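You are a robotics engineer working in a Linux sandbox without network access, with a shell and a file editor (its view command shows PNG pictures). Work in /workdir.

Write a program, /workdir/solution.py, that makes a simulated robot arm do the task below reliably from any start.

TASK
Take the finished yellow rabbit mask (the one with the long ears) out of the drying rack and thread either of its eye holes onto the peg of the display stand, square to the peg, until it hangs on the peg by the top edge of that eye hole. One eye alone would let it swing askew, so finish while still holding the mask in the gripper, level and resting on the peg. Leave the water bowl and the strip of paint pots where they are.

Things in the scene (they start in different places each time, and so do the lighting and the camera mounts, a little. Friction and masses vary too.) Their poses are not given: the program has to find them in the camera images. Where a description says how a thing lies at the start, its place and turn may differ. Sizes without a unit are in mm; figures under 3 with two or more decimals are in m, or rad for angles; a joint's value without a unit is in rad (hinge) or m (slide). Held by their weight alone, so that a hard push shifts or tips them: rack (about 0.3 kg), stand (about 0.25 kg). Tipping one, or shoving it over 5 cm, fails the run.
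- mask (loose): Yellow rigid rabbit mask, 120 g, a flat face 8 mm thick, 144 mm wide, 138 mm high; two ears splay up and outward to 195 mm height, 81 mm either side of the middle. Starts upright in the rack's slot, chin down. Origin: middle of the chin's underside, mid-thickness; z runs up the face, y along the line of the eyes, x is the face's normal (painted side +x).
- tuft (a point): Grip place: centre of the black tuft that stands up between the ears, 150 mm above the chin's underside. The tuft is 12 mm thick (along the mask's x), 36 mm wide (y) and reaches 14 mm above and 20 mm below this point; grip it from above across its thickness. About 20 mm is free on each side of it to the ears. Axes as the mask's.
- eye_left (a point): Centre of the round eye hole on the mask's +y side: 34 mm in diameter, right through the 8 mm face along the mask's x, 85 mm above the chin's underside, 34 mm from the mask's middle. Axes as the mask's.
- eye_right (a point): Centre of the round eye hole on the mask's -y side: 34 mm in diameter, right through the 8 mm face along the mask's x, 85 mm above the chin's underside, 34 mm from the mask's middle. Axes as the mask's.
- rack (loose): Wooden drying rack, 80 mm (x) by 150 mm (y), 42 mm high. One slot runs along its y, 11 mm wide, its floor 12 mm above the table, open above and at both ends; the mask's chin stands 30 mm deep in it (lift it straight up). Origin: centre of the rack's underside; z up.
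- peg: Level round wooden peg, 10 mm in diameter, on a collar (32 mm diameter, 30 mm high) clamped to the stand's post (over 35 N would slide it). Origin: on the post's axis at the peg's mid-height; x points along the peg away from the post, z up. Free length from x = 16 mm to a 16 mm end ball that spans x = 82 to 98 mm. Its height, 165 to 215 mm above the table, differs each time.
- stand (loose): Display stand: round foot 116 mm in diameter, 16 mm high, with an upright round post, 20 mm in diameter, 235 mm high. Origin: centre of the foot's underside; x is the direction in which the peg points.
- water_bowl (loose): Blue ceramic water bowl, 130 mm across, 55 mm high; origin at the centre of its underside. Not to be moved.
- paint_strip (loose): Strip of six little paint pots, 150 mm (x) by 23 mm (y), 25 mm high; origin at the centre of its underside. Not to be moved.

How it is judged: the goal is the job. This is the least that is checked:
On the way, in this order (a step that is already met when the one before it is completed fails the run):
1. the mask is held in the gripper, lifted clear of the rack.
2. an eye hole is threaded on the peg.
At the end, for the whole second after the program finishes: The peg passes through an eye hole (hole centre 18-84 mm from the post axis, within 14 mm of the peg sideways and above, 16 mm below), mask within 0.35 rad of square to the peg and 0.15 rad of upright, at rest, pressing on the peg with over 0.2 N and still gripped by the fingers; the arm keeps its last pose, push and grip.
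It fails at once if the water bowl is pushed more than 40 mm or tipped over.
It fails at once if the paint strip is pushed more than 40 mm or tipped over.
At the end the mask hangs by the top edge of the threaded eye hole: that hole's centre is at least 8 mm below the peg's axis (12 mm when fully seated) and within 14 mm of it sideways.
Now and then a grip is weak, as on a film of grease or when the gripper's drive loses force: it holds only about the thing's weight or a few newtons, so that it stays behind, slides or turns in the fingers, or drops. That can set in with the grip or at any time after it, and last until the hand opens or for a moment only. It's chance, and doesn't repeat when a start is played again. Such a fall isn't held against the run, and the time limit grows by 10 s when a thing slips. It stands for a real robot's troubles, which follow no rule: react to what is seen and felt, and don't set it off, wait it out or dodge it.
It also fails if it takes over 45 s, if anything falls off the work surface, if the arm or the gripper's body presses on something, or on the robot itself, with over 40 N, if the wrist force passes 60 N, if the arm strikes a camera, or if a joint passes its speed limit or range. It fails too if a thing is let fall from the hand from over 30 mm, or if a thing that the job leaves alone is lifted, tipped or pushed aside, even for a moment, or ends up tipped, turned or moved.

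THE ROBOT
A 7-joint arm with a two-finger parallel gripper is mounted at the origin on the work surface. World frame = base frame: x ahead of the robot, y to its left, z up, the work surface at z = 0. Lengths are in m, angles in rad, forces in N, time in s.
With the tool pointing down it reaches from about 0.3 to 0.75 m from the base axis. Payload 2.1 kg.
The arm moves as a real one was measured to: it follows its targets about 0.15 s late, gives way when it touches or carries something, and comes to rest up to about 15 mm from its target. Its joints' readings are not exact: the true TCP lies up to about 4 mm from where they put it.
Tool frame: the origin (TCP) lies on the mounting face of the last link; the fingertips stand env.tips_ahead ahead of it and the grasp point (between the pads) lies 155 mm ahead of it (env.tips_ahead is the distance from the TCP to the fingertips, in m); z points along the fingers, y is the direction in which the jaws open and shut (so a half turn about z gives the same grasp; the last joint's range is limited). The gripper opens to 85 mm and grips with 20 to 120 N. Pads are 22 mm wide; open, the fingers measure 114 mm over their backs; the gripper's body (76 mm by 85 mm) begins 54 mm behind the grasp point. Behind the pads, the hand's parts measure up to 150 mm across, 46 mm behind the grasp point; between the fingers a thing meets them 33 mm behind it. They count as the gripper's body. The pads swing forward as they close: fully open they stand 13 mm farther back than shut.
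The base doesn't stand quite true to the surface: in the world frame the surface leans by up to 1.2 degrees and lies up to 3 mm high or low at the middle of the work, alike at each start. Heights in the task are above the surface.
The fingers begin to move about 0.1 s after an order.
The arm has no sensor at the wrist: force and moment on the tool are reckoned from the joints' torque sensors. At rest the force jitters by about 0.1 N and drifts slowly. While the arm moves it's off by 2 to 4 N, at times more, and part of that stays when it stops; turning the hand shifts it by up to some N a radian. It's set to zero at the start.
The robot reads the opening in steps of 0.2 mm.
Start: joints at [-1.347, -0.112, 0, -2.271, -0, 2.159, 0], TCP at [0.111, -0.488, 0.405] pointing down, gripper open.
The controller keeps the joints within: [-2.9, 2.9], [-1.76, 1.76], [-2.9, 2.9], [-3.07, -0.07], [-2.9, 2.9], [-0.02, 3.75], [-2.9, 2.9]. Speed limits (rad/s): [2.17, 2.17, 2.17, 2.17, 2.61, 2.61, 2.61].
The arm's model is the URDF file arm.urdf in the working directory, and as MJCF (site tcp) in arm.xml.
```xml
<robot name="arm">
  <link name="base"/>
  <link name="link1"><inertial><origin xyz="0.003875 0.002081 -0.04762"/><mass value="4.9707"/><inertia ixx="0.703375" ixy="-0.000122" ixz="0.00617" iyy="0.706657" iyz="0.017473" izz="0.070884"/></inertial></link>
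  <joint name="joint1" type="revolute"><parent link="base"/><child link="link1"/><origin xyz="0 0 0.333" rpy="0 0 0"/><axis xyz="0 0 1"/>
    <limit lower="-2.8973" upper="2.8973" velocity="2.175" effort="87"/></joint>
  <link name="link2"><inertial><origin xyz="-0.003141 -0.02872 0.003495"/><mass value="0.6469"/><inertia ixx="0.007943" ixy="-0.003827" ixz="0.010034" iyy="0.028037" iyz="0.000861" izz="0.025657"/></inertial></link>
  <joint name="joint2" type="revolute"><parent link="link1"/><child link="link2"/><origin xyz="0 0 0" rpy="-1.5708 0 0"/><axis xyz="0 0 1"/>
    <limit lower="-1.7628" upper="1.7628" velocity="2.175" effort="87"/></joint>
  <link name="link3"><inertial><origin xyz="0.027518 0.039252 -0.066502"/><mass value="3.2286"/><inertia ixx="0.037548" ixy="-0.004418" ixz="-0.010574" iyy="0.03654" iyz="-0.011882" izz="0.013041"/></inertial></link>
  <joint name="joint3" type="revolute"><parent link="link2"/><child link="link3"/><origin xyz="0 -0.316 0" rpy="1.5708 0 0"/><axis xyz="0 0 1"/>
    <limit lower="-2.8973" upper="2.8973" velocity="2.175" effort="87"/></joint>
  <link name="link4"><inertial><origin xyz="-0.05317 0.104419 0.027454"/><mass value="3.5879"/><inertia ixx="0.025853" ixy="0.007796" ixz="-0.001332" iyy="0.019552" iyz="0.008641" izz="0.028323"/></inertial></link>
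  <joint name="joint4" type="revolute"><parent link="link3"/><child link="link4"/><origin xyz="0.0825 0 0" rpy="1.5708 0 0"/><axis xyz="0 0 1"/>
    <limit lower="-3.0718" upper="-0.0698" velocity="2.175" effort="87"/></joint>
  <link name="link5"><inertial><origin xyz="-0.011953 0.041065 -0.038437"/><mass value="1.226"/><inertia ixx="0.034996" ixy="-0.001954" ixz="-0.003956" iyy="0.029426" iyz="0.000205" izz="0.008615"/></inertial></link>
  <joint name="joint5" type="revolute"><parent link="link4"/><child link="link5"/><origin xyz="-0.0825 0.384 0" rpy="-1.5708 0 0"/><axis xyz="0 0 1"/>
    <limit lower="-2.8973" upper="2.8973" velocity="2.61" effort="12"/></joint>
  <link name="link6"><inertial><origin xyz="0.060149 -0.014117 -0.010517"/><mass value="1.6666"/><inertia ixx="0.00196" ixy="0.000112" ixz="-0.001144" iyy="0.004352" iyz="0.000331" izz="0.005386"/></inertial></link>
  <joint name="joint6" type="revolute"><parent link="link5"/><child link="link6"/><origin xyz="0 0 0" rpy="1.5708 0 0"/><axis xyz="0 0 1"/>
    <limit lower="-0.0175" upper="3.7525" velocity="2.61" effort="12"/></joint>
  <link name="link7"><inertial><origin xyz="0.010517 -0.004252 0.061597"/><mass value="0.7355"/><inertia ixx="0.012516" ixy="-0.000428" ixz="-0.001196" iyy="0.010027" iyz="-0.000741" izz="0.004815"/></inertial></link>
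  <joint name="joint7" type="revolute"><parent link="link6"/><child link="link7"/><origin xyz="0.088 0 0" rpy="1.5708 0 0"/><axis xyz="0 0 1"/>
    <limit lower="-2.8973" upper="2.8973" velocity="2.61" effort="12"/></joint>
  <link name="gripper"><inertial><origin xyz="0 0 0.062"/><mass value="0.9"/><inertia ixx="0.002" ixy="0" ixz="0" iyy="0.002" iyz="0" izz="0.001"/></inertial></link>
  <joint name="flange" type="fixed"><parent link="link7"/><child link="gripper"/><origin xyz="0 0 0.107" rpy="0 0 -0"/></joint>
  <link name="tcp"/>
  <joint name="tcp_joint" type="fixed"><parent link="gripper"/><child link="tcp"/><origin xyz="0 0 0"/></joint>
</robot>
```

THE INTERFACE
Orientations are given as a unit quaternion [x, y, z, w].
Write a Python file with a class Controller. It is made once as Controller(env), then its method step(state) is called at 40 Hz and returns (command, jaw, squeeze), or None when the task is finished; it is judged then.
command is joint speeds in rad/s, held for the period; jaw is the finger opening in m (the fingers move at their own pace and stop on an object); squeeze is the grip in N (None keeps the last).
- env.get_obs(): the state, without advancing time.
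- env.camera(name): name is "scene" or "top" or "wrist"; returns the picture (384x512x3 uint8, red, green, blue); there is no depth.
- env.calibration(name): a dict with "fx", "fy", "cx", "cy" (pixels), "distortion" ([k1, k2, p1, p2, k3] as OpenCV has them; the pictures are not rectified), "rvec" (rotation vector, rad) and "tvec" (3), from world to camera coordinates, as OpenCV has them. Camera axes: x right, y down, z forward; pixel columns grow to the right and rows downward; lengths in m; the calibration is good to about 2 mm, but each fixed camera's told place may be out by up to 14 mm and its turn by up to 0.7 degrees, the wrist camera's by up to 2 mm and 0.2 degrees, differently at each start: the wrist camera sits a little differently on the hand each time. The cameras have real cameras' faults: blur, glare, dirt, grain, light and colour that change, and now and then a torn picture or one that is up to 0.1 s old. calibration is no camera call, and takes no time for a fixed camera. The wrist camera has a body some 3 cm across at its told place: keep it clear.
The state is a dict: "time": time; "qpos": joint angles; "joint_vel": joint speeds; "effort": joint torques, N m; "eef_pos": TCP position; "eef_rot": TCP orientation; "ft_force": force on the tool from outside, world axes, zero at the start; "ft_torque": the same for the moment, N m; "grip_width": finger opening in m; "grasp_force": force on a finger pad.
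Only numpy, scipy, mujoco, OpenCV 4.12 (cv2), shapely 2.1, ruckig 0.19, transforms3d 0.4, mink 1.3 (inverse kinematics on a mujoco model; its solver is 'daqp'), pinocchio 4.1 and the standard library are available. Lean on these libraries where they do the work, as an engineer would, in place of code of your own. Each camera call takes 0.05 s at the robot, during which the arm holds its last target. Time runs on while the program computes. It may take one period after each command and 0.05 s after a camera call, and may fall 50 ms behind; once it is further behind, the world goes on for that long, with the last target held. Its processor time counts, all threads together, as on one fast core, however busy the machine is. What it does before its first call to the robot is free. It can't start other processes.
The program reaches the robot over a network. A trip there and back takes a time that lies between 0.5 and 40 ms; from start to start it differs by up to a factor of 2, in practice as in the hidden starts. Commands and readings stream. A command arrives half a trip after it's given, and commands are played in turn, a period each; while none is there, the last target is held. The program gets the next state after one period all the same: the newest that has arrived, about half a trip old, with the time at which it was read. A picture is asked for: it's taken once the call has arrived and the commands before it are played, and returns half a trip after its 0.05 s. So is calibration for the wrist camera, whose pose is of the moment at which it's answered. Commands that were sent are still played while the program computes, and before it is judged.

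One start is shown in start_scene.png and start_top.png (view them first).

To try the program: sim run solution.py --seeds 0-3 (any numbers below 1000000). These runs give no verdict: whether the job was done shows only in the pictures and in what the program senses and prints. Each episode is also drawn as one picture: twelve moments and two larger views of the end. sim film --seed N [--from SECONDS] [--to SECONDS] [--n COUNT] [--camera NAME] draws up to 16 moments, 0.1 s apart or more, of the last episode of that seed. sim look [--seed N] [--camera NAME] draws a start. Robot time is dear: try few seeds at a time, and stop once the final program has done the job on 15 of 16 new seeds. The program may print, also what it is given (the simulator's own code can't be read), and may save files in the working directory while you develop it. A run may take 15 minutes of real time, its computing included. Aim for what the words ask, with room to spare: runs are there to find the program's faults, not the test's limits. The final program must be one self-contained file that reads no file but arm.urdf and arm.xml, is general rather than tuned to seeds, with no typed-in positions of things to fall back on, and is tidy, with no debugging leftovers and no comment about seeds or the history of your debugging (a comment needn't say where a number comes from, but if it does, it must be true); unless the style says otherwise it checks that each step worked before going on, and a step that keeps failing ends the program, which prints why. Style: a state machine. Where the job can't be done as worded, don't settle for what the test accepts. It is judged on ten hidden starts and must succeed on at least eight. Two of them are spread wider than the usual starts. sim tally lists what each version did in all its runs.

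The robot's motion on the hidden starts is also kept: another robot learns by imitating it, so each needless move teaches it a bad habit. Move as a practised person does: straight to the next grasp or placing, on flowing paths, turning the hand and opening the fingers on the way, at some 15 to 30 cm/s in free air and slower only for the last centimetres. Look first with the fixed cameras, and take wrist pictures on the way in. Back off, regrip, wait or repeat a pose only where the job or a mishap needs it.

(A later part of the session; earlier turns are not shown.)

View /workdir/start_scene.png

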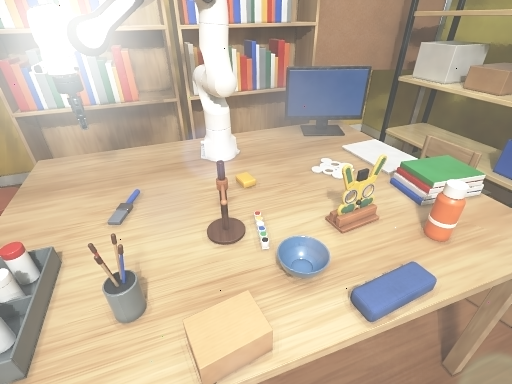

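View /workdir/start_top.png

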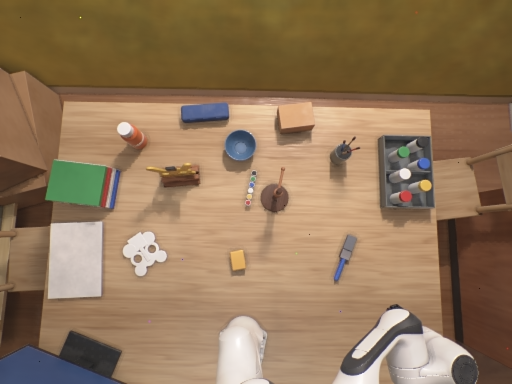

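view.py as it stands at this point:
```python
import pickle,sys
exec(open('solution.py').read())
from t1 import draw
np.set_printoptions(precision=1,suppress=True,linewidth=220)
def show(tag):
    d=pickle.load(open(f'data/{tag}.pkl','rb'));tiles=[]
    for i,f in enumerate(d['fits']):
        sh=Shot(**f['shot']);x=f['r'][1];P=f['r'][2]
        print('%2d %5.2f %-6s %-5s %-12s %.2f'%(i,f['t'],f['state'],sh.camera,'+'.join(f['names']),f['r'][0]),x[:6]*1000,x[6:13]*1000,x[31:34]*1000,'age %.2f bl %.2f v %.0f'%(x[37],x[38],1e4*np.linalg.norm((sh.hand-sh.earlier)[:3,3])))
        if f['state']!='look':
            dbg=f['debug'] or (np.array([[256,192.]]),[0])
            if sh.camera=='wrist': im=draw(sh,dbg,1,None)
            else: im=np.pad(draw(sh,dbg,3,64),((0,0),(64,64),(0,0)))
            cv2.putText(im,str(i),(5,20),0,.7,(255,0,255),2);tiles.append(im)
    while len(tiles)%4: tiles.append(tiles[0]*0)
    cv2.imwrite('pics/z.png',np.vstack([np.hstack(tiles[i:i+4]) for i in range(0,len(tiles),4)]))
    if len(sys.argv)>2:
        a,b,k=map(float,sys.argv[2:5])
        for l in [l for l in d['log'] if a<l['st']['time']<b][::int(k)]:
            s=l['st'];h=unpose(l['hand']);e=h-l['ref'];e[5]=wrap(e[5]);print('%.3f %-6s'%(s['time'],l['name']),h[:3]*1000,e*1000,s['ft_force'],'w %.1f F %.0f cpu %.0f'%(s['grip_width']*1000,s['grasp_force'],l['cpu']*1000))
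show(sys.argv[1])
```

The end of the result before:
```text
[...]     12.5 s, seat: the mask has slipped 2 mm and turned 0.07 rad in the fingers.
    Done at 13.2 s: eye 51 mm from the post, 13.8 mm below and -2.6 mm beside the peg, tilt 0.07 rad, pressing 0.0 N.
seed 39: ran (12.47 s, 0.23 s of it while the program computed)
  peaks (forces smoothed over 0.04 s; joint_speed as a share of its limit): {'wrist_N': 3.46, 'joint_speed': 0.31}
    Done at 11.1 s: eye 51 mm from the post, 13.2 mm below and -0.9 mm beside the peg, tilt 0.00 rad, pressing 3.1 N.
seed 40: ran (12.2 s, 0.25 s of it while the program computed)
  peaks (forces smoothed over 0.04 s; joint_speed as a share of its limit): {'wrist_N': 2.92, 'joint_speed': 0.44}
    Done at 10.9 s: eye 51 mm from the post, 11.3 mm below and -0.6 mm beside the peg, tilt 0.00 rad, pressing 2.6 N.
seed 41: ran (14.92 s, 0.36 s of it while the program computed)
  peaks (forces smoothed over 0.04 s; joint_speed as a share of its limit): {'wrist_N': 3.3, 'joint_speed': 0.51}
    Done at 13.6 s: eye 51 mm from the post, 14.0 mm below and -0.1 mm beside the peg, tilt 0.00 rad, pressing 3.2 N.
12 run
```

```bash
cd /workdir; export OMP_NUM_THREADS=1; python view.py r30 | tail -n +9; cp pics/z.png pics/z2.png; python view.py r35 | tail -n +9;  python view.py r34 11.2 13 2 | tail -n 24; python view.py r38 10.8 14 2 | tail -n +9
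```

View /workdir/pics/z.png

View /workdir/pics/z2.png

```text
 8  0.17 look   scene mask         0.88 [376.  310.7 162.5  -0.4  -0.2  69.7] [ 596.1  -65.1   -2.7   -6.3    0.1 -329.5  186.3] [0. 0. 0.] age 0.05 bl -0.00 v 0
 9  4.18 descend wrist mask         0.63 [387.3 307.  164.4  -1.6   0.9  78.5] [ 599.1  -64.4   -3.7   -6.6   -0.3 -330.8  186.2] [ 0.9 -0.1 -0.3] age 0.07 bl 0.34 v 98
10  4.31 descend wrist mask         0.71 [387.8 305.3 166.9 -95.8 -11.9  78.7] [ 598.2  -64.8   -3.4   -6.6   -0.2 -330.4  186.3] [ 0.7 -0.2 -0.8] age 0.03 bl 0.43 v 98
11  4.59 descend wrist mask         0.62 [387.9 305.5 167.2 -97.  -12.   83. ] [ 598.2  -64.8   -3.3   -6.6   -0.2 -330.4  186.3] [ 0.6 -0.1 -0.9] age 0.05 bl 0.25 v 97
12  4.69 descend wrist mask         0.75 [388.5 296.8 167.1 -87.9  -3.8  87.7] [ 598.1  -65.    -3.4   -6.6   -0.2 -330.3  186.3] [ 0.7 -0.2 -0.9] age 0.05 bl 0.23 v 97
13  6.53 lift   scene mask         0.89 [  -0.1   -1.9    2.7   -5.2    0.3 3141.5] [ 597.   -68.1   -3.4   -7.2    0.  -328.8  186.2] [ 0.3 -0.9 -0.8] age 0.03 bl -0.23 v 167
14  7.05 lift   scene mask         0.79 [  -0.1   -3.2    2.4   -3.3    0.7 3141.2] [ 596.9  -68.1   -3.5   -7.1    0.  -328.7  186.2] [ 0.2 -1.  -0.8] age 0.04 bl -0.17 v 52
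15  7.15 lift   scene mask         0.80 [  -0.1   -2.2    2.6   -2.     0.5 3141.3] [ 597.   -68.3   -3.5   -6.9   -0.1 -328.6  186.2] [ 0.2 -1.1 -0.8] age 0.02 bl -0.15 v 52
16  9.98 carry  wrist stand+peg    0.71 [  -0.1   -1.8    0.7   -3.5    1.8 3140.7] [ 602.2  -71.5   -2.4   -5.9   -2.  -337.9  187.1] [ 2.2 -1.4 -0.7] age 0.07 bl 0.27 v 99
17 10.08 carry  scene peg          0.92 [  -0.1   -1.9    1.    -3.3    1.9 3140.6] [ 602.2  -71.6   -2.3   -6.4   -2.9 -337.6  186.2] [ 2.2 -1.3 -0.9] age 0.05 bl -0.49 v 0
18 10.27 align  scene mask         0.86 [  -0.1   -4.3   -1.5   -7.3    2.4 3140.8] [ 602.1  -71.3   -2.2   -6.4   -2.8 -337.9  186.2] [ 2.3 -1.7 -0.9] age 0.10 bl 0.09 v 48
19 10.37 align  scene mask         0.87 [  -0.1   -3.6   -0.9   -4.6    1.8 3140.5] [ 602.2  -71.    -2.1   -6.5   -2.8 -338.4  186.2] [ 2.4 -2.2 -1.1] age 0.17 bl 0.09 v 48
20 10.55 align  wrist stand+peg    0.81 [  -0.1   -3.5   -1.    -4.2    1.8 3140.5] [ 602.2  -71.1   -2.1   -6.5   -2.5 -337.5  186.2] [ 2.5 -2.3 -1. ] age 0.08 bl 0.24 v 13
21 11.71 thread wrist stand+peg    0.75 [  -0.1   -3.4   -1.5   -3.5    1.9 3140.3] [ 601.9  -71.1   -2.6   -6.3   -1.6 -336.4  186.9] [ 2.7 -2.6 -0.5] age -0.04 bl 0.04 v 57
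22 13.51 verify scene mask         0.88 [  -0.1   -3.2   -1.5   -5.9    2.2 3140.4] [ 601.9  -71.1   -2.6   -6.3   -1.6 -336.4  186.9] [ 2.7 -2.6 -0.5] age 0.05 bl 0.05 v 0
23 13.61 verify scene mask         0.88 [  -0.1   -3.3   -1.4   -4.     2.2 3140.5] [ 601.9  -71.2   -2.6   -6.3   -1.6 -336.4  186.9] [ 2.7 -2.5 -0.5] age 0.05 bl 0.06 v 0
 8  0.17 look   scene mask         0.64 [ 521.  -267.3  163.    -0.7   -2.3  145.4] [409.5 223.9  -1.    2.9   4.8 330.7 183.8] [0. 0. 0.] age 0.05 bl -0.01 v 0
 9  2.64 descend wrist mask         0.80 [ 516.2 -264.   160.5    1.9    3.2   93.4] [409.3 226.2  -0.7   3.2   5.  329.8 183.6] [ 0.2 -0.5  0.8] age 0.09 bl 0.11 v 104
10  2.92 descend wrist mask         0.83 [ 518.  -262.8  160.1    2.1    3.2   94.4] [410.5 226.9  -1.1   3.4   4.6 329.7 183.5] [ 0.  -0.8  1.2] age 0.18 bl -0.22 v 76
11  4.91 lift   scene mask         0.78 [-0.  -1.   1.1  6.  -1.3  0.7] [410.7 227.4  -1.1   3.3   4.7 329.7 183.5] [-0.  -0.8  1.2] age 0.05 bl -0.11 v 167
12  5.01 lift   scene mask         0.78 [-0.  -0.3  1.3  4.4 -1.3  1. ] [410.8 227.7  -1.1   3.3   4.7 329.5 183.5] [-0.1 -1.   1.2] age 0.06 bl -0.11 v 167
13  7.61 carry  wrist stand+peg    0.72 [-0.  -0.3  1.3  4.1 -1.5  1.1] [412.3 226.9  -0.5   2.3   0.2 328.7 186.1] [ 0.2 -0.8  0.9] age -0.00 bl 0.07 v 104
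14  7.71 carry  scene peg          0.98 [-0.  -0.3  1.4  4.8 -1.7  1.2] [412.1 227.2  -0.3   3.4  -0.7 327.7 183.9] [ 0.4 -0.8  0.6] age 0.05 bl -0.46 v 0
15  7.91 align  scene mask         0.78 [  0.   -0.7  -3.3 -19.8  -3.2   1.2] [412.1 227.1  -0.1   3.5  -0.8 327.8 183.9] [ 0.3 -0.9  0.5] age 0.06 bl -0.11 v 47
16  8.09 align  wrist stand+peg    0.87 [ -0.   -0.9  -2.9 -19.5  -3.2   1.2] [412.6 226.9   0.2   3.7  -1.4 326.2 183.9] [ 0.4 -0.8  0.3] age -0.01 bl -0.13 v 51
17  8.68 align  scene mask         0.78 [ -0.   -0.7  -3.3 -25.6  -4.1   1.5] [412.6 226.8   0.2   3.7  -1.4 326.2 183.9] [ 0.4 -0.8  0.3] age 0.06 bl -0.20 v 35
18  8.78 align  scene mask         0.78 [ -0.   -0.9  -3.  -22.   -4.3   1.3] [412.6 226.8   0.2   3.7  -1.4 326.2 183.9] [ 0.4 -0.8  0.3] age 0.09 bl -0.20 v 35
19  8.95 align  wrist stand+peg    0.85 [  0.   -0.8  -3.1 -22.4  -4.5   1.3] [412.4 227.   -0.2   3.6  -0.7 324.8 184.5] [ 0.4 -0.8  0.4] age 0.04 bl -0.10 v 1
20  9.91 thread wrist stand+peg    0.85 [  0.   -0.6  -2.9 -22.3  -4.6   1.3] [412.4 227.1  -0.1   3.5  -0.8 324.  184.6] [ 0.4 -0.8  0.4] age 0.01 bl 0.03 v 56
21 11.49 verify scene mask         0.80 [  0.   -0.7  -3.2 -17.2  -4.8   1.4] [412.4 227.2  -0.1   3.5  -0.8 324.  184.6] [ 0.4 -0.8  0.4] age 0.05 bl -0.20 v 0
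22 11.59 verify scene mask         0.80 [  0.   -0.6  -3.  -21.6  -4.8   1.5] [412.4 227.2  -0.1   3.5  -0.8 324.  184.6] [ 0.4 -0.8  0.3] age 0.05 bl -0.20 v 0
11.367 seat   [550.8 -24.3 228.3] [-1.2 -0.1  1.4  1.9  1.  -1.2] [ 0.6  1.9 -1.9] w 11.3 F 51 cpu 0
11.417 seat   [550.9 -24.3 228.1] [-1.1 -0.1  1.8  1.8  0.6 -1.2] [ 0.6  1.5 -1.9] w 11.3 F 51 cpu 2
11.467 seat   [550.9 -24.3 227.7] [-1.1 -0.1  2.1  1.8  0.5 -1.2] [ 0.5  1.5 -1.6] w 11.3 F 51 cpu 2
11.517 seat   [550.8 -24.3 227.3] [-1.2 -0.1  2.2  1.8  0.5 -1.2] [ 0.4  1.5 -1.5] w 11.3 F 51 cpu 0
11.567 seat   [550.8 -24.3 226.7] [-1.2 -0.1  2.3  1.8  0.5 -1.2] [ 0.6  0.9 -1.6] w 11.3 F 51 cpu 1
11.617 seat   [550.7 -24.3 226.1] [-1.3 -0.1  2.2  1.8  0.6 -1.2] [ 0.4  1.  -1.4] w 11.3 F 51 cpu 1
11.667 seat   [550.7 -24.3 225.5] [-1.3 -0.1  2.2  1.8  0.6 -1.2] [ 0.5  0.7 -1.8] w 11.3 F 51 cpu 1
11.717 seat   [550.7 -24.3 224.8] [-1.3 -0.1  2.1  1.8  0.7 -1.2] [ 0.6  0.6 -1.7] w 11.3 F 51 cpu 1
11.767 seat   [550.7 -24.3 224.1] [-1.3 -0.1  2.   1.9  0.7 -1.2] [ 0.7  1.1 -1.8] w 11.3 F 51 cpu 1
11.817 seat   [550.8 -24.3 223.5] [-1.2 -0.1  2.   1.9  0.8 -1.2] [ 0.5  0.8 -1.1] w 11.3 F 51 cpu 0
11.867 seat   [550.9 -24.3 223.2] [-1.1 -0.1  2.3  1.8  0.4 -1.2] [ 0.7  1.3 -0.5] w 11.3 F 51 cpu 1
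11.917 seat   [551.  -24.3 223.1] [-1.  -0.1  2.8  1.8 -0.  -1.2] [ 0.8  0.9 -0.7] w 11.3 F 51 cpu 2
11.967 seat   [551.1 -24.3 223. ] [-0.9 -0.1  3.3  1.8 -0.3 -1.2] [ 0.9  1.1 -0.1] w 11.3 F 51 cpu 1
12.017 verify [551.1 -24.3 222.8] [-0.9 -0.1  3.2  1.8 -0.7 -1.2] [0.7 1.5 0.1] w 11.3 F 51 cpu 2
12.067 verify [551.1 -24.3 222.6] [-0.9 -0.1  2.9  1.8 -1.2 -1.2] [0.9 1.6 0.4] w 11.3 F 51 cpu 0
12.117 verify [551.2 -24.3 222.4] [-0.9 -0.1  2.7  1.8 -1.6 -1.2] [ 1.1  1.6 -0.2] w 11.3 F 51 cpu 0
12.167 verify [551.1 -24.3 222.3] [-0.9 -0.1  2.6  1.8 -1.5 -1.2] [ 0.7  1.1 -0.7] w 11.3 F 51 cpu 0
12.217 verify [551.1 -24.3 222.3] [-0.9 -0.1  2.6  1.8 -1.5 -1.2] [ 0.9  1.1 -1. ] w 11.3 F 51 cpu 1
12.350 verify [551.1 -24.3 222.3] [-0.9 -0.1  2.6  1.8 -1.5 -1.2] [ 0.9  0.8 -1. ] w 11.3 F 51 cpu 9
12.400 verify [551.1 -24.3 222.3] [-0.9 -0.1  2.6  1.8 -1.5 -1.2] [ 1.   1.  -0.8] w 11.3 F 51 cpu 12
12.450 verify [551.1 -24.3 222.3] [-0.9 -0.1  2.6  1.8 -1.5 -1.2] [ 0.8  1.  -0.8] w 11.3 F 51 cpu 3
12.500 verify [551.1 -24.3 222.3] [-0.9 -0.1  2.6  1.8 -1.5 -1.2] [ 0.7  1.  -0.8] w 11.3 F 51 cpu 10
12.550 verify [551.1 -24.3 222.3] [-0.9 -0.1  2.6  1.8 -1.5 -1.2] [ 0.8  0.9 -0.9] w 11.3 F 51 cpu 0
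12.600 verify [551.1 -24.3 222.3] [-0.9 -0.1  2.6  1.8 -1.5 -1.2] [ 1.   0.9 -0.9] w 11.3 F 51 cpu 0
 8  0.18 look   scene mask         0.88 [494.9 272.9 162.5  -1.7   2.1 338.1] [ 507.2 -262.1   -1.1    3.    -1.3  -20.   198.9] [0. 0. 0.] age 0.05 bl 0.04 v 0
 9  4.18 descend wrist mask         0.82 [496.7 267.1 162.1  -3.5  -4.4 312. ] [ 507.8 -265.2   -1.8    2.2   -1.3  -19.3  198.8] [-0.2 -0.7  0.5] age -0.03 bl 0.33 v 85
10  4.47 descend wrist mask         0.77 [497.1 267.6 162.1  -2.7  -3.7 315.1] [ 507.9 -264.8   -1.8    2.3   -1.3  -19.5  198.8] [-0.1 -0.7  0.5] age -0.09 bl 0.44 v 71
11  6.40 lift   scene mask         0.86 [  -0.     0.1    3.5    5.1    1.  3141.1] [ 507.7 -265.1   -1.8    2.2   -1.2  -19.2  198.8] [-0.2 -0.7  0.5] age 0.02 bl -0.03 v 167
12  6.50 lift   scene mask         0.85 [  -0.     0.8    2.2    6.5    0.8 3141.3] [ 507.7 -265.4   -1.9    2.2   -1.2  -19.2  198.8] [-0.3 -0.8  0.6] age -0.05 bl -0.03 v 167
13  9.18 carry  wrist stand+peg    0.63 [  -0.     0.9    2.6    7.1    0.2 3141. ] [ 506.4 -265.4   -1.6    2.     0.   -19.6  198. ] [-0.4 -1.2  0.2] age 0.12 bl 0.02 v 102
14  9.31 carry  wrist stand+peg    0.66 [  -0.     0.8    2.4    6.9    0.5 3141.2] [ 506.  -266.2   -1.2    1.     1.8  -26.1  199.5] [-0.3 -0.9  0.2] age 0.06 bl 0.08 v 102
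15  9.41 carry  scene peg          0.96 [  -0.     0.9    2.5    7.1    0.2 3141.1] [ 506.4 -265.4   -1.7    2.     0.6  -20.4  198.6] [-0.4 -1.2  0.3] age 0.05 bl -0.34 v 0
16  9.62 align  scene mask         0.92 [  -0.    -0.6    4.1   -4.5    0.3 3140.7] [ 506.4 -265.4   -1.7    2.2    0.6  -20.5  198.6] [-0.4 -1.5  0.3] age 0.10 bl 0.08 v 67
17  9.72 align  scene mask         0.91 [   0.1    0.6    3.3    2.4   -0.8 3141.3] [ 506.  -265.7   -1.9    2.6    0.5  -20.3  198.6] [-0.1 -1.9  0.6] age 0.21 bl 0.07 v 67
18  9.90 align  wrist stand+peg    0.91 [   0.1    0.4    3.8    2.6   -1.  3141.2] [ 506.4 -265.4   -1.6    1.9    0.6  -20.7  198.8] [-0.2 -1.4  0.3] age 0.06 bl 0.38 v 6
19 10.88 thread wrist stand+peg    0.87 [   0.1    0.5    4.     3.2   -0.8 3141.1] [ 506.4 -265.9   -1.7    1.5    2.2  -19.5  199.7] [ 0.1 -1.7  0.2] age -0.12 bl 0.09 v 54
20 12.53 seat   scene mask         0.87 [   0.1   -1.1    3.9   71.9   -0.5 3141. ] [ 506.4 -265.8   -1.7    1.5    2.2  -19.5  199.7] [ 0.1 -1.8  0.2] age 0.05 bl 0.06 v 8
21 12.97 verify scene mask         0.86 [   0.1   -1.6    3.7  116.4   -0.2 3141.2] [ 506.4 -265.8   -1.7    1.5    2.2  -19.5  199.6] [ 0.1 -1.9  0.3] age 0.05 bl 0.06 v 0
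22 13.07 verify scene mask         0.74 [   0.1   -1.1    3.8   75.1   -0.3 3141.1] [ 506.4 -265.8   -1.7    1.5    2.2  -19.5  199.7] [ 0.1 -1.8  0.2] age 0.05 bl 0.12 v 0
10.825 thread [ 583.7 -233.8  257.6] [ 3.   0.5 -0.3  3.5  0.6 -1.4] [ 0.   1.2 -1.9] w 11.7 F 22 cpu 12
10.875 thread [ 581.2 -233.8  257.7] [ 3.3  0.4 -0.3  3.4  0.3 -1.3] [-0.2  1.7 -2.1] w 11.7 F 22 cpu 0
10.925 thread [ 579.3 -233.8  257.9] [ 4.1  0.5  0.3  3.1 -0.4 -1.3] [ 0.6  1.1 -1.6] w 11.7 F 22 cpu 1
10.975 thread [ 577.7 -233.6  258.1] [ 5.   0.7  1.3  2.7 -1.1 -1.3] [ 1.1  1.7 -1.4] w 11.7 F 22 cpu 0
11.025 thread [ 575.8 -233.4  258.1] [ 5.8  1.   2.3  2.6 -1.4 -1.2] [ 1.1  2.2 -1.3] w 11.7 F 22 cpu 0
11.075 thread [ 573.8 -233.3  257.7] [ 6.4  1.2  2.9  2.6 -1.3 -1.2] [ 1.7  2.2 -1.7] w 11.7 F 22 cpu 0
11.125 thread [ 571.5 -233.3  256.8] [ 6.8  1.2  2.9  2.6 -1.1 -1.2] [ 1.6  1.6 -1.7] w 11.7 F 22 cpu 1
11.175 thread [ 569.1 -233.5  255.4] [ 6.9  1.   1.9  2.8 -0.6 -1.1] [ 1.7  1.2 -1.3] w 11.7 F 22 cpu 1
11.225 thread [ 566.5 -233.8  253.9] [ 6.2  0.7  0.4  3.   0.  -1. ] [ 1.4  1.1 -1.8] w 11.7 F 22 cpu 0
11.275 seat   [ 563.9 -234.1  252.6] [ 4.2  0.4 -0.8  3.2  0.6 -0.9] [ 1.9  0.4 -1.9] w 11.7 F 22 cpu 0
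11.325 seat   [ 561.4 -234.3  251.9] [ 1.8  0.2 -1.   3.4  1.  -0.9] [ 1.1  0.5 -1.9] w 11.7 F 22 cpu 1
11.375 seat   [ 559.3 -234.4  252. ] [-0.3  0.1 -0.4  3.5  1.1 -0.9] [ 0.7  0.5 -1.8] w 11.7 F 22 cpu 0
11.425 seat   [ 558.4 -234.3  252.5] [-1.2  0.2  0.7  3.3  0.9 -1.2] [ 0.7  0.7 -1. ] w 11.7 F 22 cpu 1
11.475 seat   [ 558.5 -234.3  252.7] [-1.1  0.1  1.6  3.   0.1 -1.2] [ 1.6  0.9 -1.1] w 11.7 F 22 cpu 0
11.525 seat   [ 558.5 -234.4  252.4] [-1.   0.1  1.9  2.8 -0.4 -1.2] [ 1.1  0.4 -1.4] w 11.7 F 22 cpu 1
11.575 seat   [ 558.5 -234.3  252. ] [-1.1  0.1  2.1  2.8 -0.5 -1.2] [ 1.6  0.6 -1.4] w 11.7 F 22 cpu 0
11.625 seat   [ 558.3 -234.3  251.5] [-1.3  0.2  2.2  2.8 -0.5 -1.2] [ 1.4  0.3 -1.9] w 11.7 F 22 cpu 0
11.675 seat   [ 558.2 -234.2  251. ] [-1.4  0.2  2.2  2.8 -0.5 -1.2] [ 1.4  0.4 -1.6] w 11.7 F 22 cpu 0
11.725 seat   [ 558.  -234.2  250.4] [-1.5  0.3  2.3  2.7 -0.5 -1.2] [ 1.3  0.6 -1.5] w 11.7 F 22 cpu 1
11.775 seat   [ 558.  -234.1  249.8] [-1.6  0.3  2.3  2.7 -0.6 -1.2] [ 0.8  0.  -1.5] w 11.7 F 22 cpu 0
11.825 seat   [ 557.9 -234.1  249.3] [-1.7  0.3  2.3  2.7 -0.6 -1.2] [ 0.9  0.5 -1.6] w 11.7 F 22 cpu 1
11.875 seat   [ 557.9 -234.1  248.7] [-1.7  0.3  2.3  2.7 -0.7 -1.3] [ 0.6  0.5 -1.6] w 11.7 F 22 cpu 0
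11.925 seat   [ 557.9 -234.1  248. ] [-1.7  0.3  2.3  2.7 -0.7 -1.3] [ 0.7  0.8 -1.7] w 11.7 F 22 cpu 0
11.975 seat   [ 557.9 -234.1  247.4] [-1.7  0.3  2.3  2.7 -0.7 -1.3] [ 1.   0.5 -1.6] w 11.7 F 22 cpu 0
12.025 seat   [ 557.9 -234.1  246.8] [-1.7  0.3  2.2  2.7 -0.7 -1.3] [ 0.7  0.3 -2. ] w 11.7 F 22 cpu 0
12.075 seat   [ 557.9 -234.1  246.2] [-1.6  0.3  2.2  2.7 -0.7 -1.3] [ 0.9  0.6 -1.7] w 11.7 F 22 cpu 0
12.125 seat   [ 558.  -234.1  245.6] [-1.6  0.3  2.2  2.7 -0.7 -1.3] [ 0.8  0.6 -0.9] w 11.7 F 22 cpu 1
12.175 seat   [ 558.  -234.2  245.2] [-1.5  0.3  2.5  2.5 -1.  -1.3] [ 0.7  0.5 -1.2] w 11.7 F 22 cpu 0
12.225 seat   [ 558.1 -234.2  244.9] [-1.5  0.2  2.7  2.4 -1.2 -1.3] [ 0.8  0.9 -1. ] w 11.7 F 22 cpu 0
12.275 seat   [ 558.1 -234.2  244.6] [-1.4  0.2  3.   2.3 -1.4 -1.3] [ 0.5  0.9 -0.9] w 11.7 F 22 cpu 0
12.325 seat   [ 558.1 -234.2  244.2] [-1.4  0.2  3.3  2.3 -1.6 -1.3] [ 0.8  1.2 -0.9] w 11.7 F 22 cpu 0
12.458 seat   [ 558.1 -234.2  243.1] [-1.5  0.2  2.1  2.1 -2.  -1.3] [ 1.   1.2 -0.5] w 11.7 F 22 cpu 16
12.508 seat   [ 558.1 -234.2  242.6] [-1.5  0.2  1.7  2.1 -2.  -1.3] [ 1.   1.2 -0.8] w 11.7 F 22 cpu 8
12.558 verify [ 558.2 -234.2  242.4] [-1.4  0.2  1.5  2.  -2.2 -1.3] [ 1.2  0.8 -1.1] w 11.7 F 22 cpu 0
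12.608 verify [ 558.2 -234.2  242.4] [-1.4  0.2  1.5  2.  -2.2 -1.3] [ 1.   1.  -1.5] w 11.7 F 22 cpu 0
12.658 verify [ 558.2 -234.2  242.4] [-1.4  0.2  1.5  2.  -2.2 -1.3] [ 1.   1.1 -1.4] w 11.7 F 22 cpu 0
12.708 verify [ 558.2 -234.2  242.4] [-1.4  0.2  1.5  2.  -2.2 -1.3] [ 1.   0.9 -1.2] w 11.7 F 22 cpu 0
12.758 verify [ 558.2 -234.2  242.4] [-1.4  0.2  1.5  2.  -2.2 -1.3] [ 1.   0.9 -1.4] w 11.7 F 22 cpu 0
12.892 verify [ 558.2 -234.2  242.4] [-1.4  0.2  1.5  2.  -2.2 -1.3] [ 1.   1.2 -1.5] w 11.7 F 22 cpu 14
12.942 verify [ 558.2 -234.2  242.4] [-1.4  0.2  1.5  2.  -2.2 -1.3] [ 1.1  1.1 -1.5] w 11.7 F 22 cpu 11
12.992 verify [ 558.2 -234.2  242.4] [-1.4  0.2  1.5  2.  -2.2 -1.3] [ 1.   0.9 -1.2] w 11.7 F 22 cpu 4
13.042 verify [ 558.2 -234.2  242.4] [-1.4  0.2  1.5  2.  -2.2 -1.3] [ 1.1  1.  -1.3] w 11.7 F 22 cpu 8
13.092 verify [ 558.2 -234.2  242.4] [-1.4  0.2  1.5  2.  -2.2 -1.3] [ 1.3  1.1 -1.3] w 11.7 F 22 cpu 1
13.142 verify [ 558.2 -234.2  242.4] [-1.4  0.2  1.5  2.  -2.2 -1.3] [ 1.1  0.9 -1.5] w 11.7 F 22 cpu 0
```

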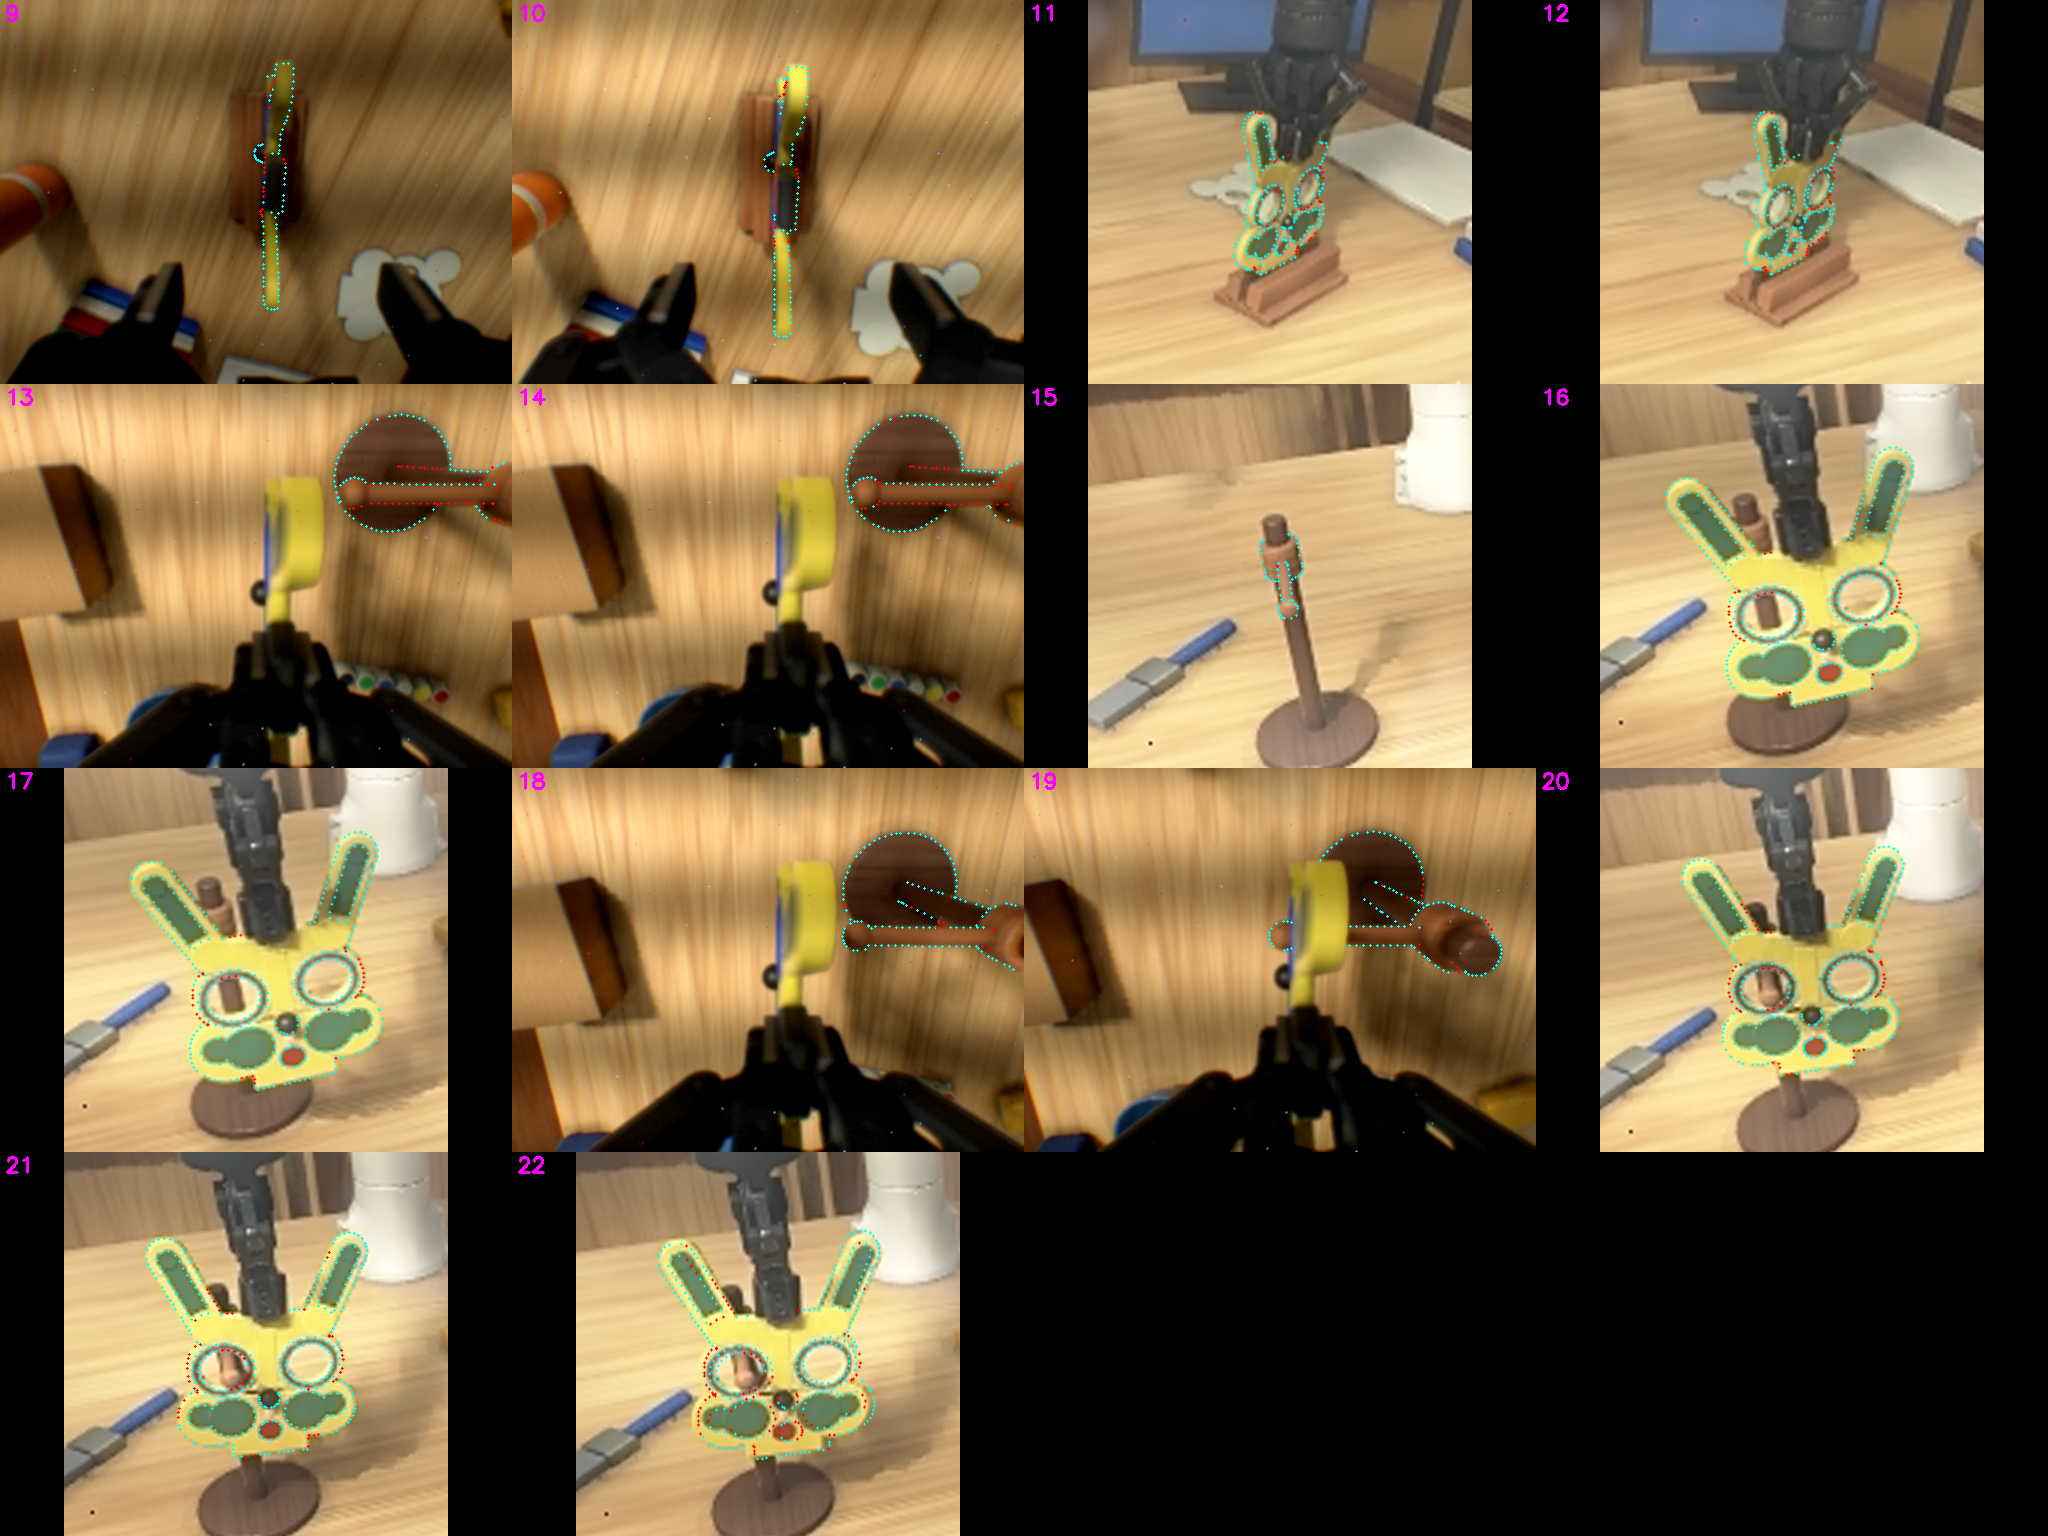

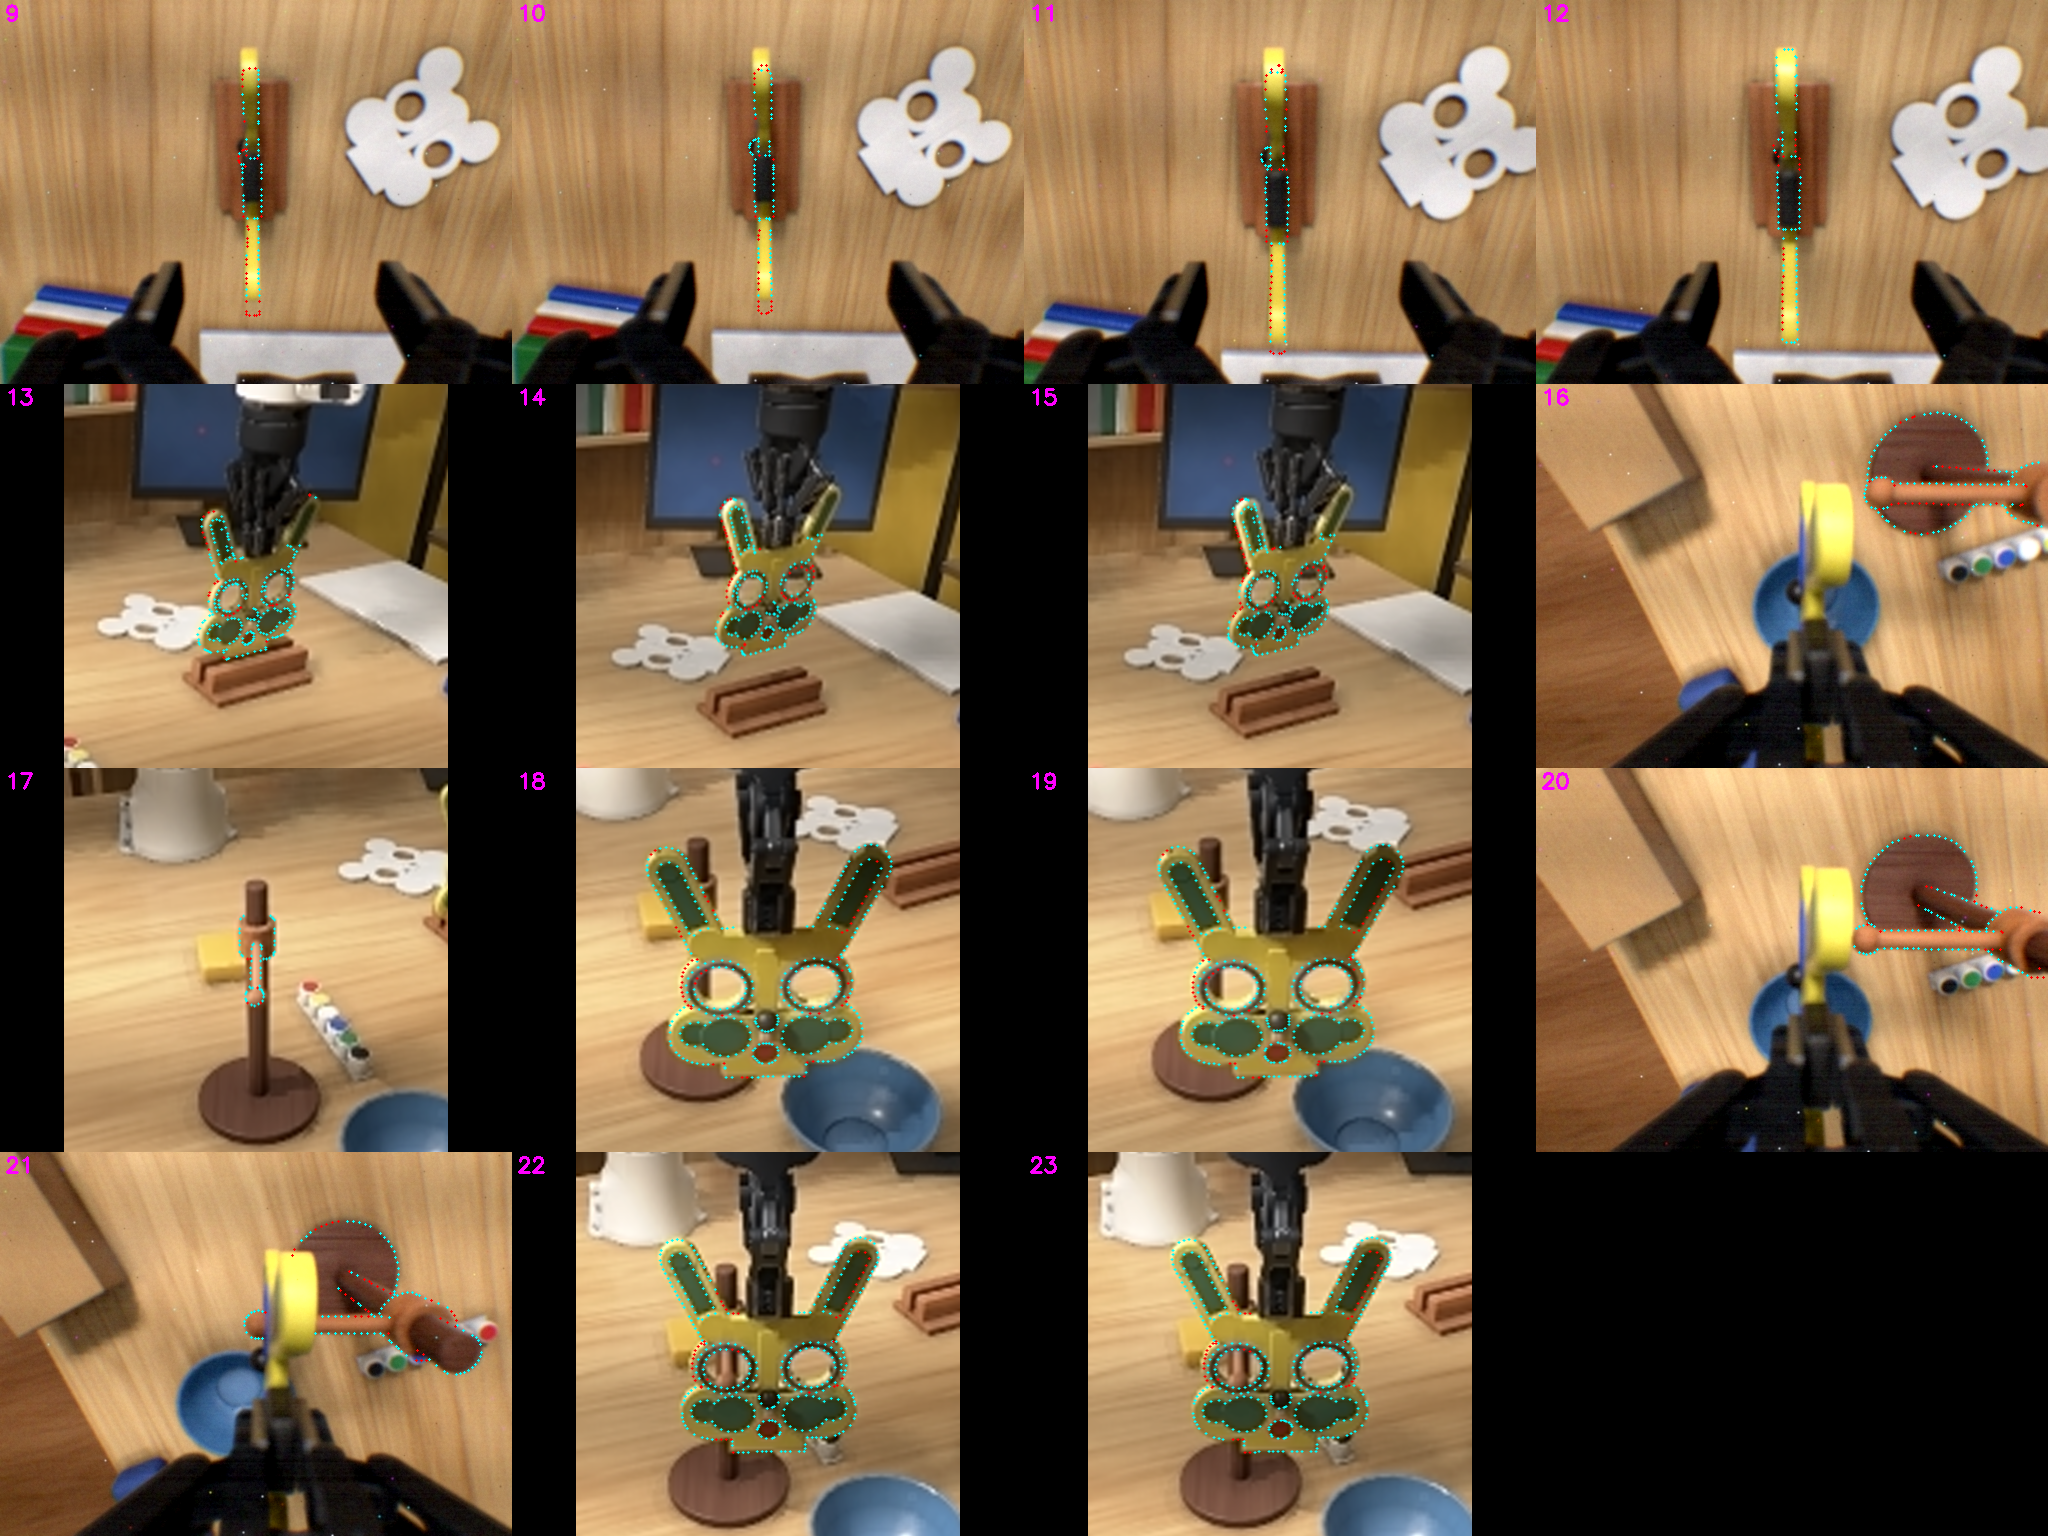

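```bash
cd /workdir; cat > gf.py <<'E'
import pickle,sys,numpy as np
for t in sys.argv[1:]:
    L=pickle.load(open(f'data/{t}.pkl','rb'))['log'];o=[];last=0
    for l in L:
        f=l['st']['grasp_force']
        if abs(f-last)>4: o.append('%.2f %s F%.0f w%.1f'%(l['st']['time'],l['name'],f,l['st']['grip_width']*1e3));last=f
    print(t,' | '.join(o),'cpu max',max(l['cpu'] for l in L[1:]).__round__(3))
E
python gf.py r{0,2,3,8,10,12,14,16,21} r{30..41}
```

```text
r0 5.67 grip F34 w11.5 | 5.69 grip F79 w10.8 cpu max 0.022
r2 5.70 grip F40 w11.5 | 5.72 grip F78 w11.2 cpu max 0.022
r3 4.46 grip F10 w11.9 | 4.48 grip F79 w10.8 | 4.99 lift F34 w11.5 | 5.02 lift F15 w11.9 | 5.04 lift F11 w11.9 | 5.24 lift F69 w10.6 | 5.27 lift F81 w10.6 cpu max 0.018
r8 5.86 grip F40 w11.5 | 5.88 grip F78 w11.2 cpu max 0.019
r10 5.97 grip F78 w11.2 cpu max 0.019
r12 4.10 grip F37 w11.5 | 4.12 grip F78 w11.0 | 4.50 lift F69 w11.2 | 4.53 lift F62 w11.2 cpu max 0.019
r14 4.40 grip F30 w12.7 | 4.42 grip F79 w10.8 cpu max 0.017
r16 4.62 grip F79 w10.8 cpu max 0.017
r21 5.17 grip F78 w11.0 cpu max 0.018
r30 5.82 grip F79 w10.8 cpu max 0.021
r31 4.57 grip F79 w11.2 cpu max 0.017
r32 4.42 grip F34 w11.5 | 4.45 grip F78 w10.8 cpu max 0.018
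r33 4.60 grip F79 w11.0 cpu max 0.018
r34 6.01 grip F79 w11.0 | 8.07 carry F60 w11.2 | 8.09 carry F54 w11.3 cpu max 0.017
r35 4.17 grip F38 w11.5 | 4.20 grip F78 w11.0 | 5.18 carry F42 w11.5 | 5.21 carry F21 w11.7 | 5.23 carry F15 w11.9 | 5.33 carry F82 w10.6 cpu max 0.021
r36 5.44 grip F40 w11.5 | 5.47 grip F78 w11.2 cpu max 0.019
r37 4.53 grip F38 w11.5 | 4.56 grip F78 w11.0 cpu max 0.021
r38 5.72 grip F78 w11.0 | 5.97 lift F38 w11.5 | 5.99 lift F27 w11.7 | 6.04 lift F23 w11.7 cpu max 0.024
r39 4.48 grip F80 w11.0 cpu max 0.021
r40 4.36 grip F79 w11.2 cpu max 0.022
r41 6.22 grip F38 w11.5 | 6.25 grip F79 w11.0 cpu max 0.017
```

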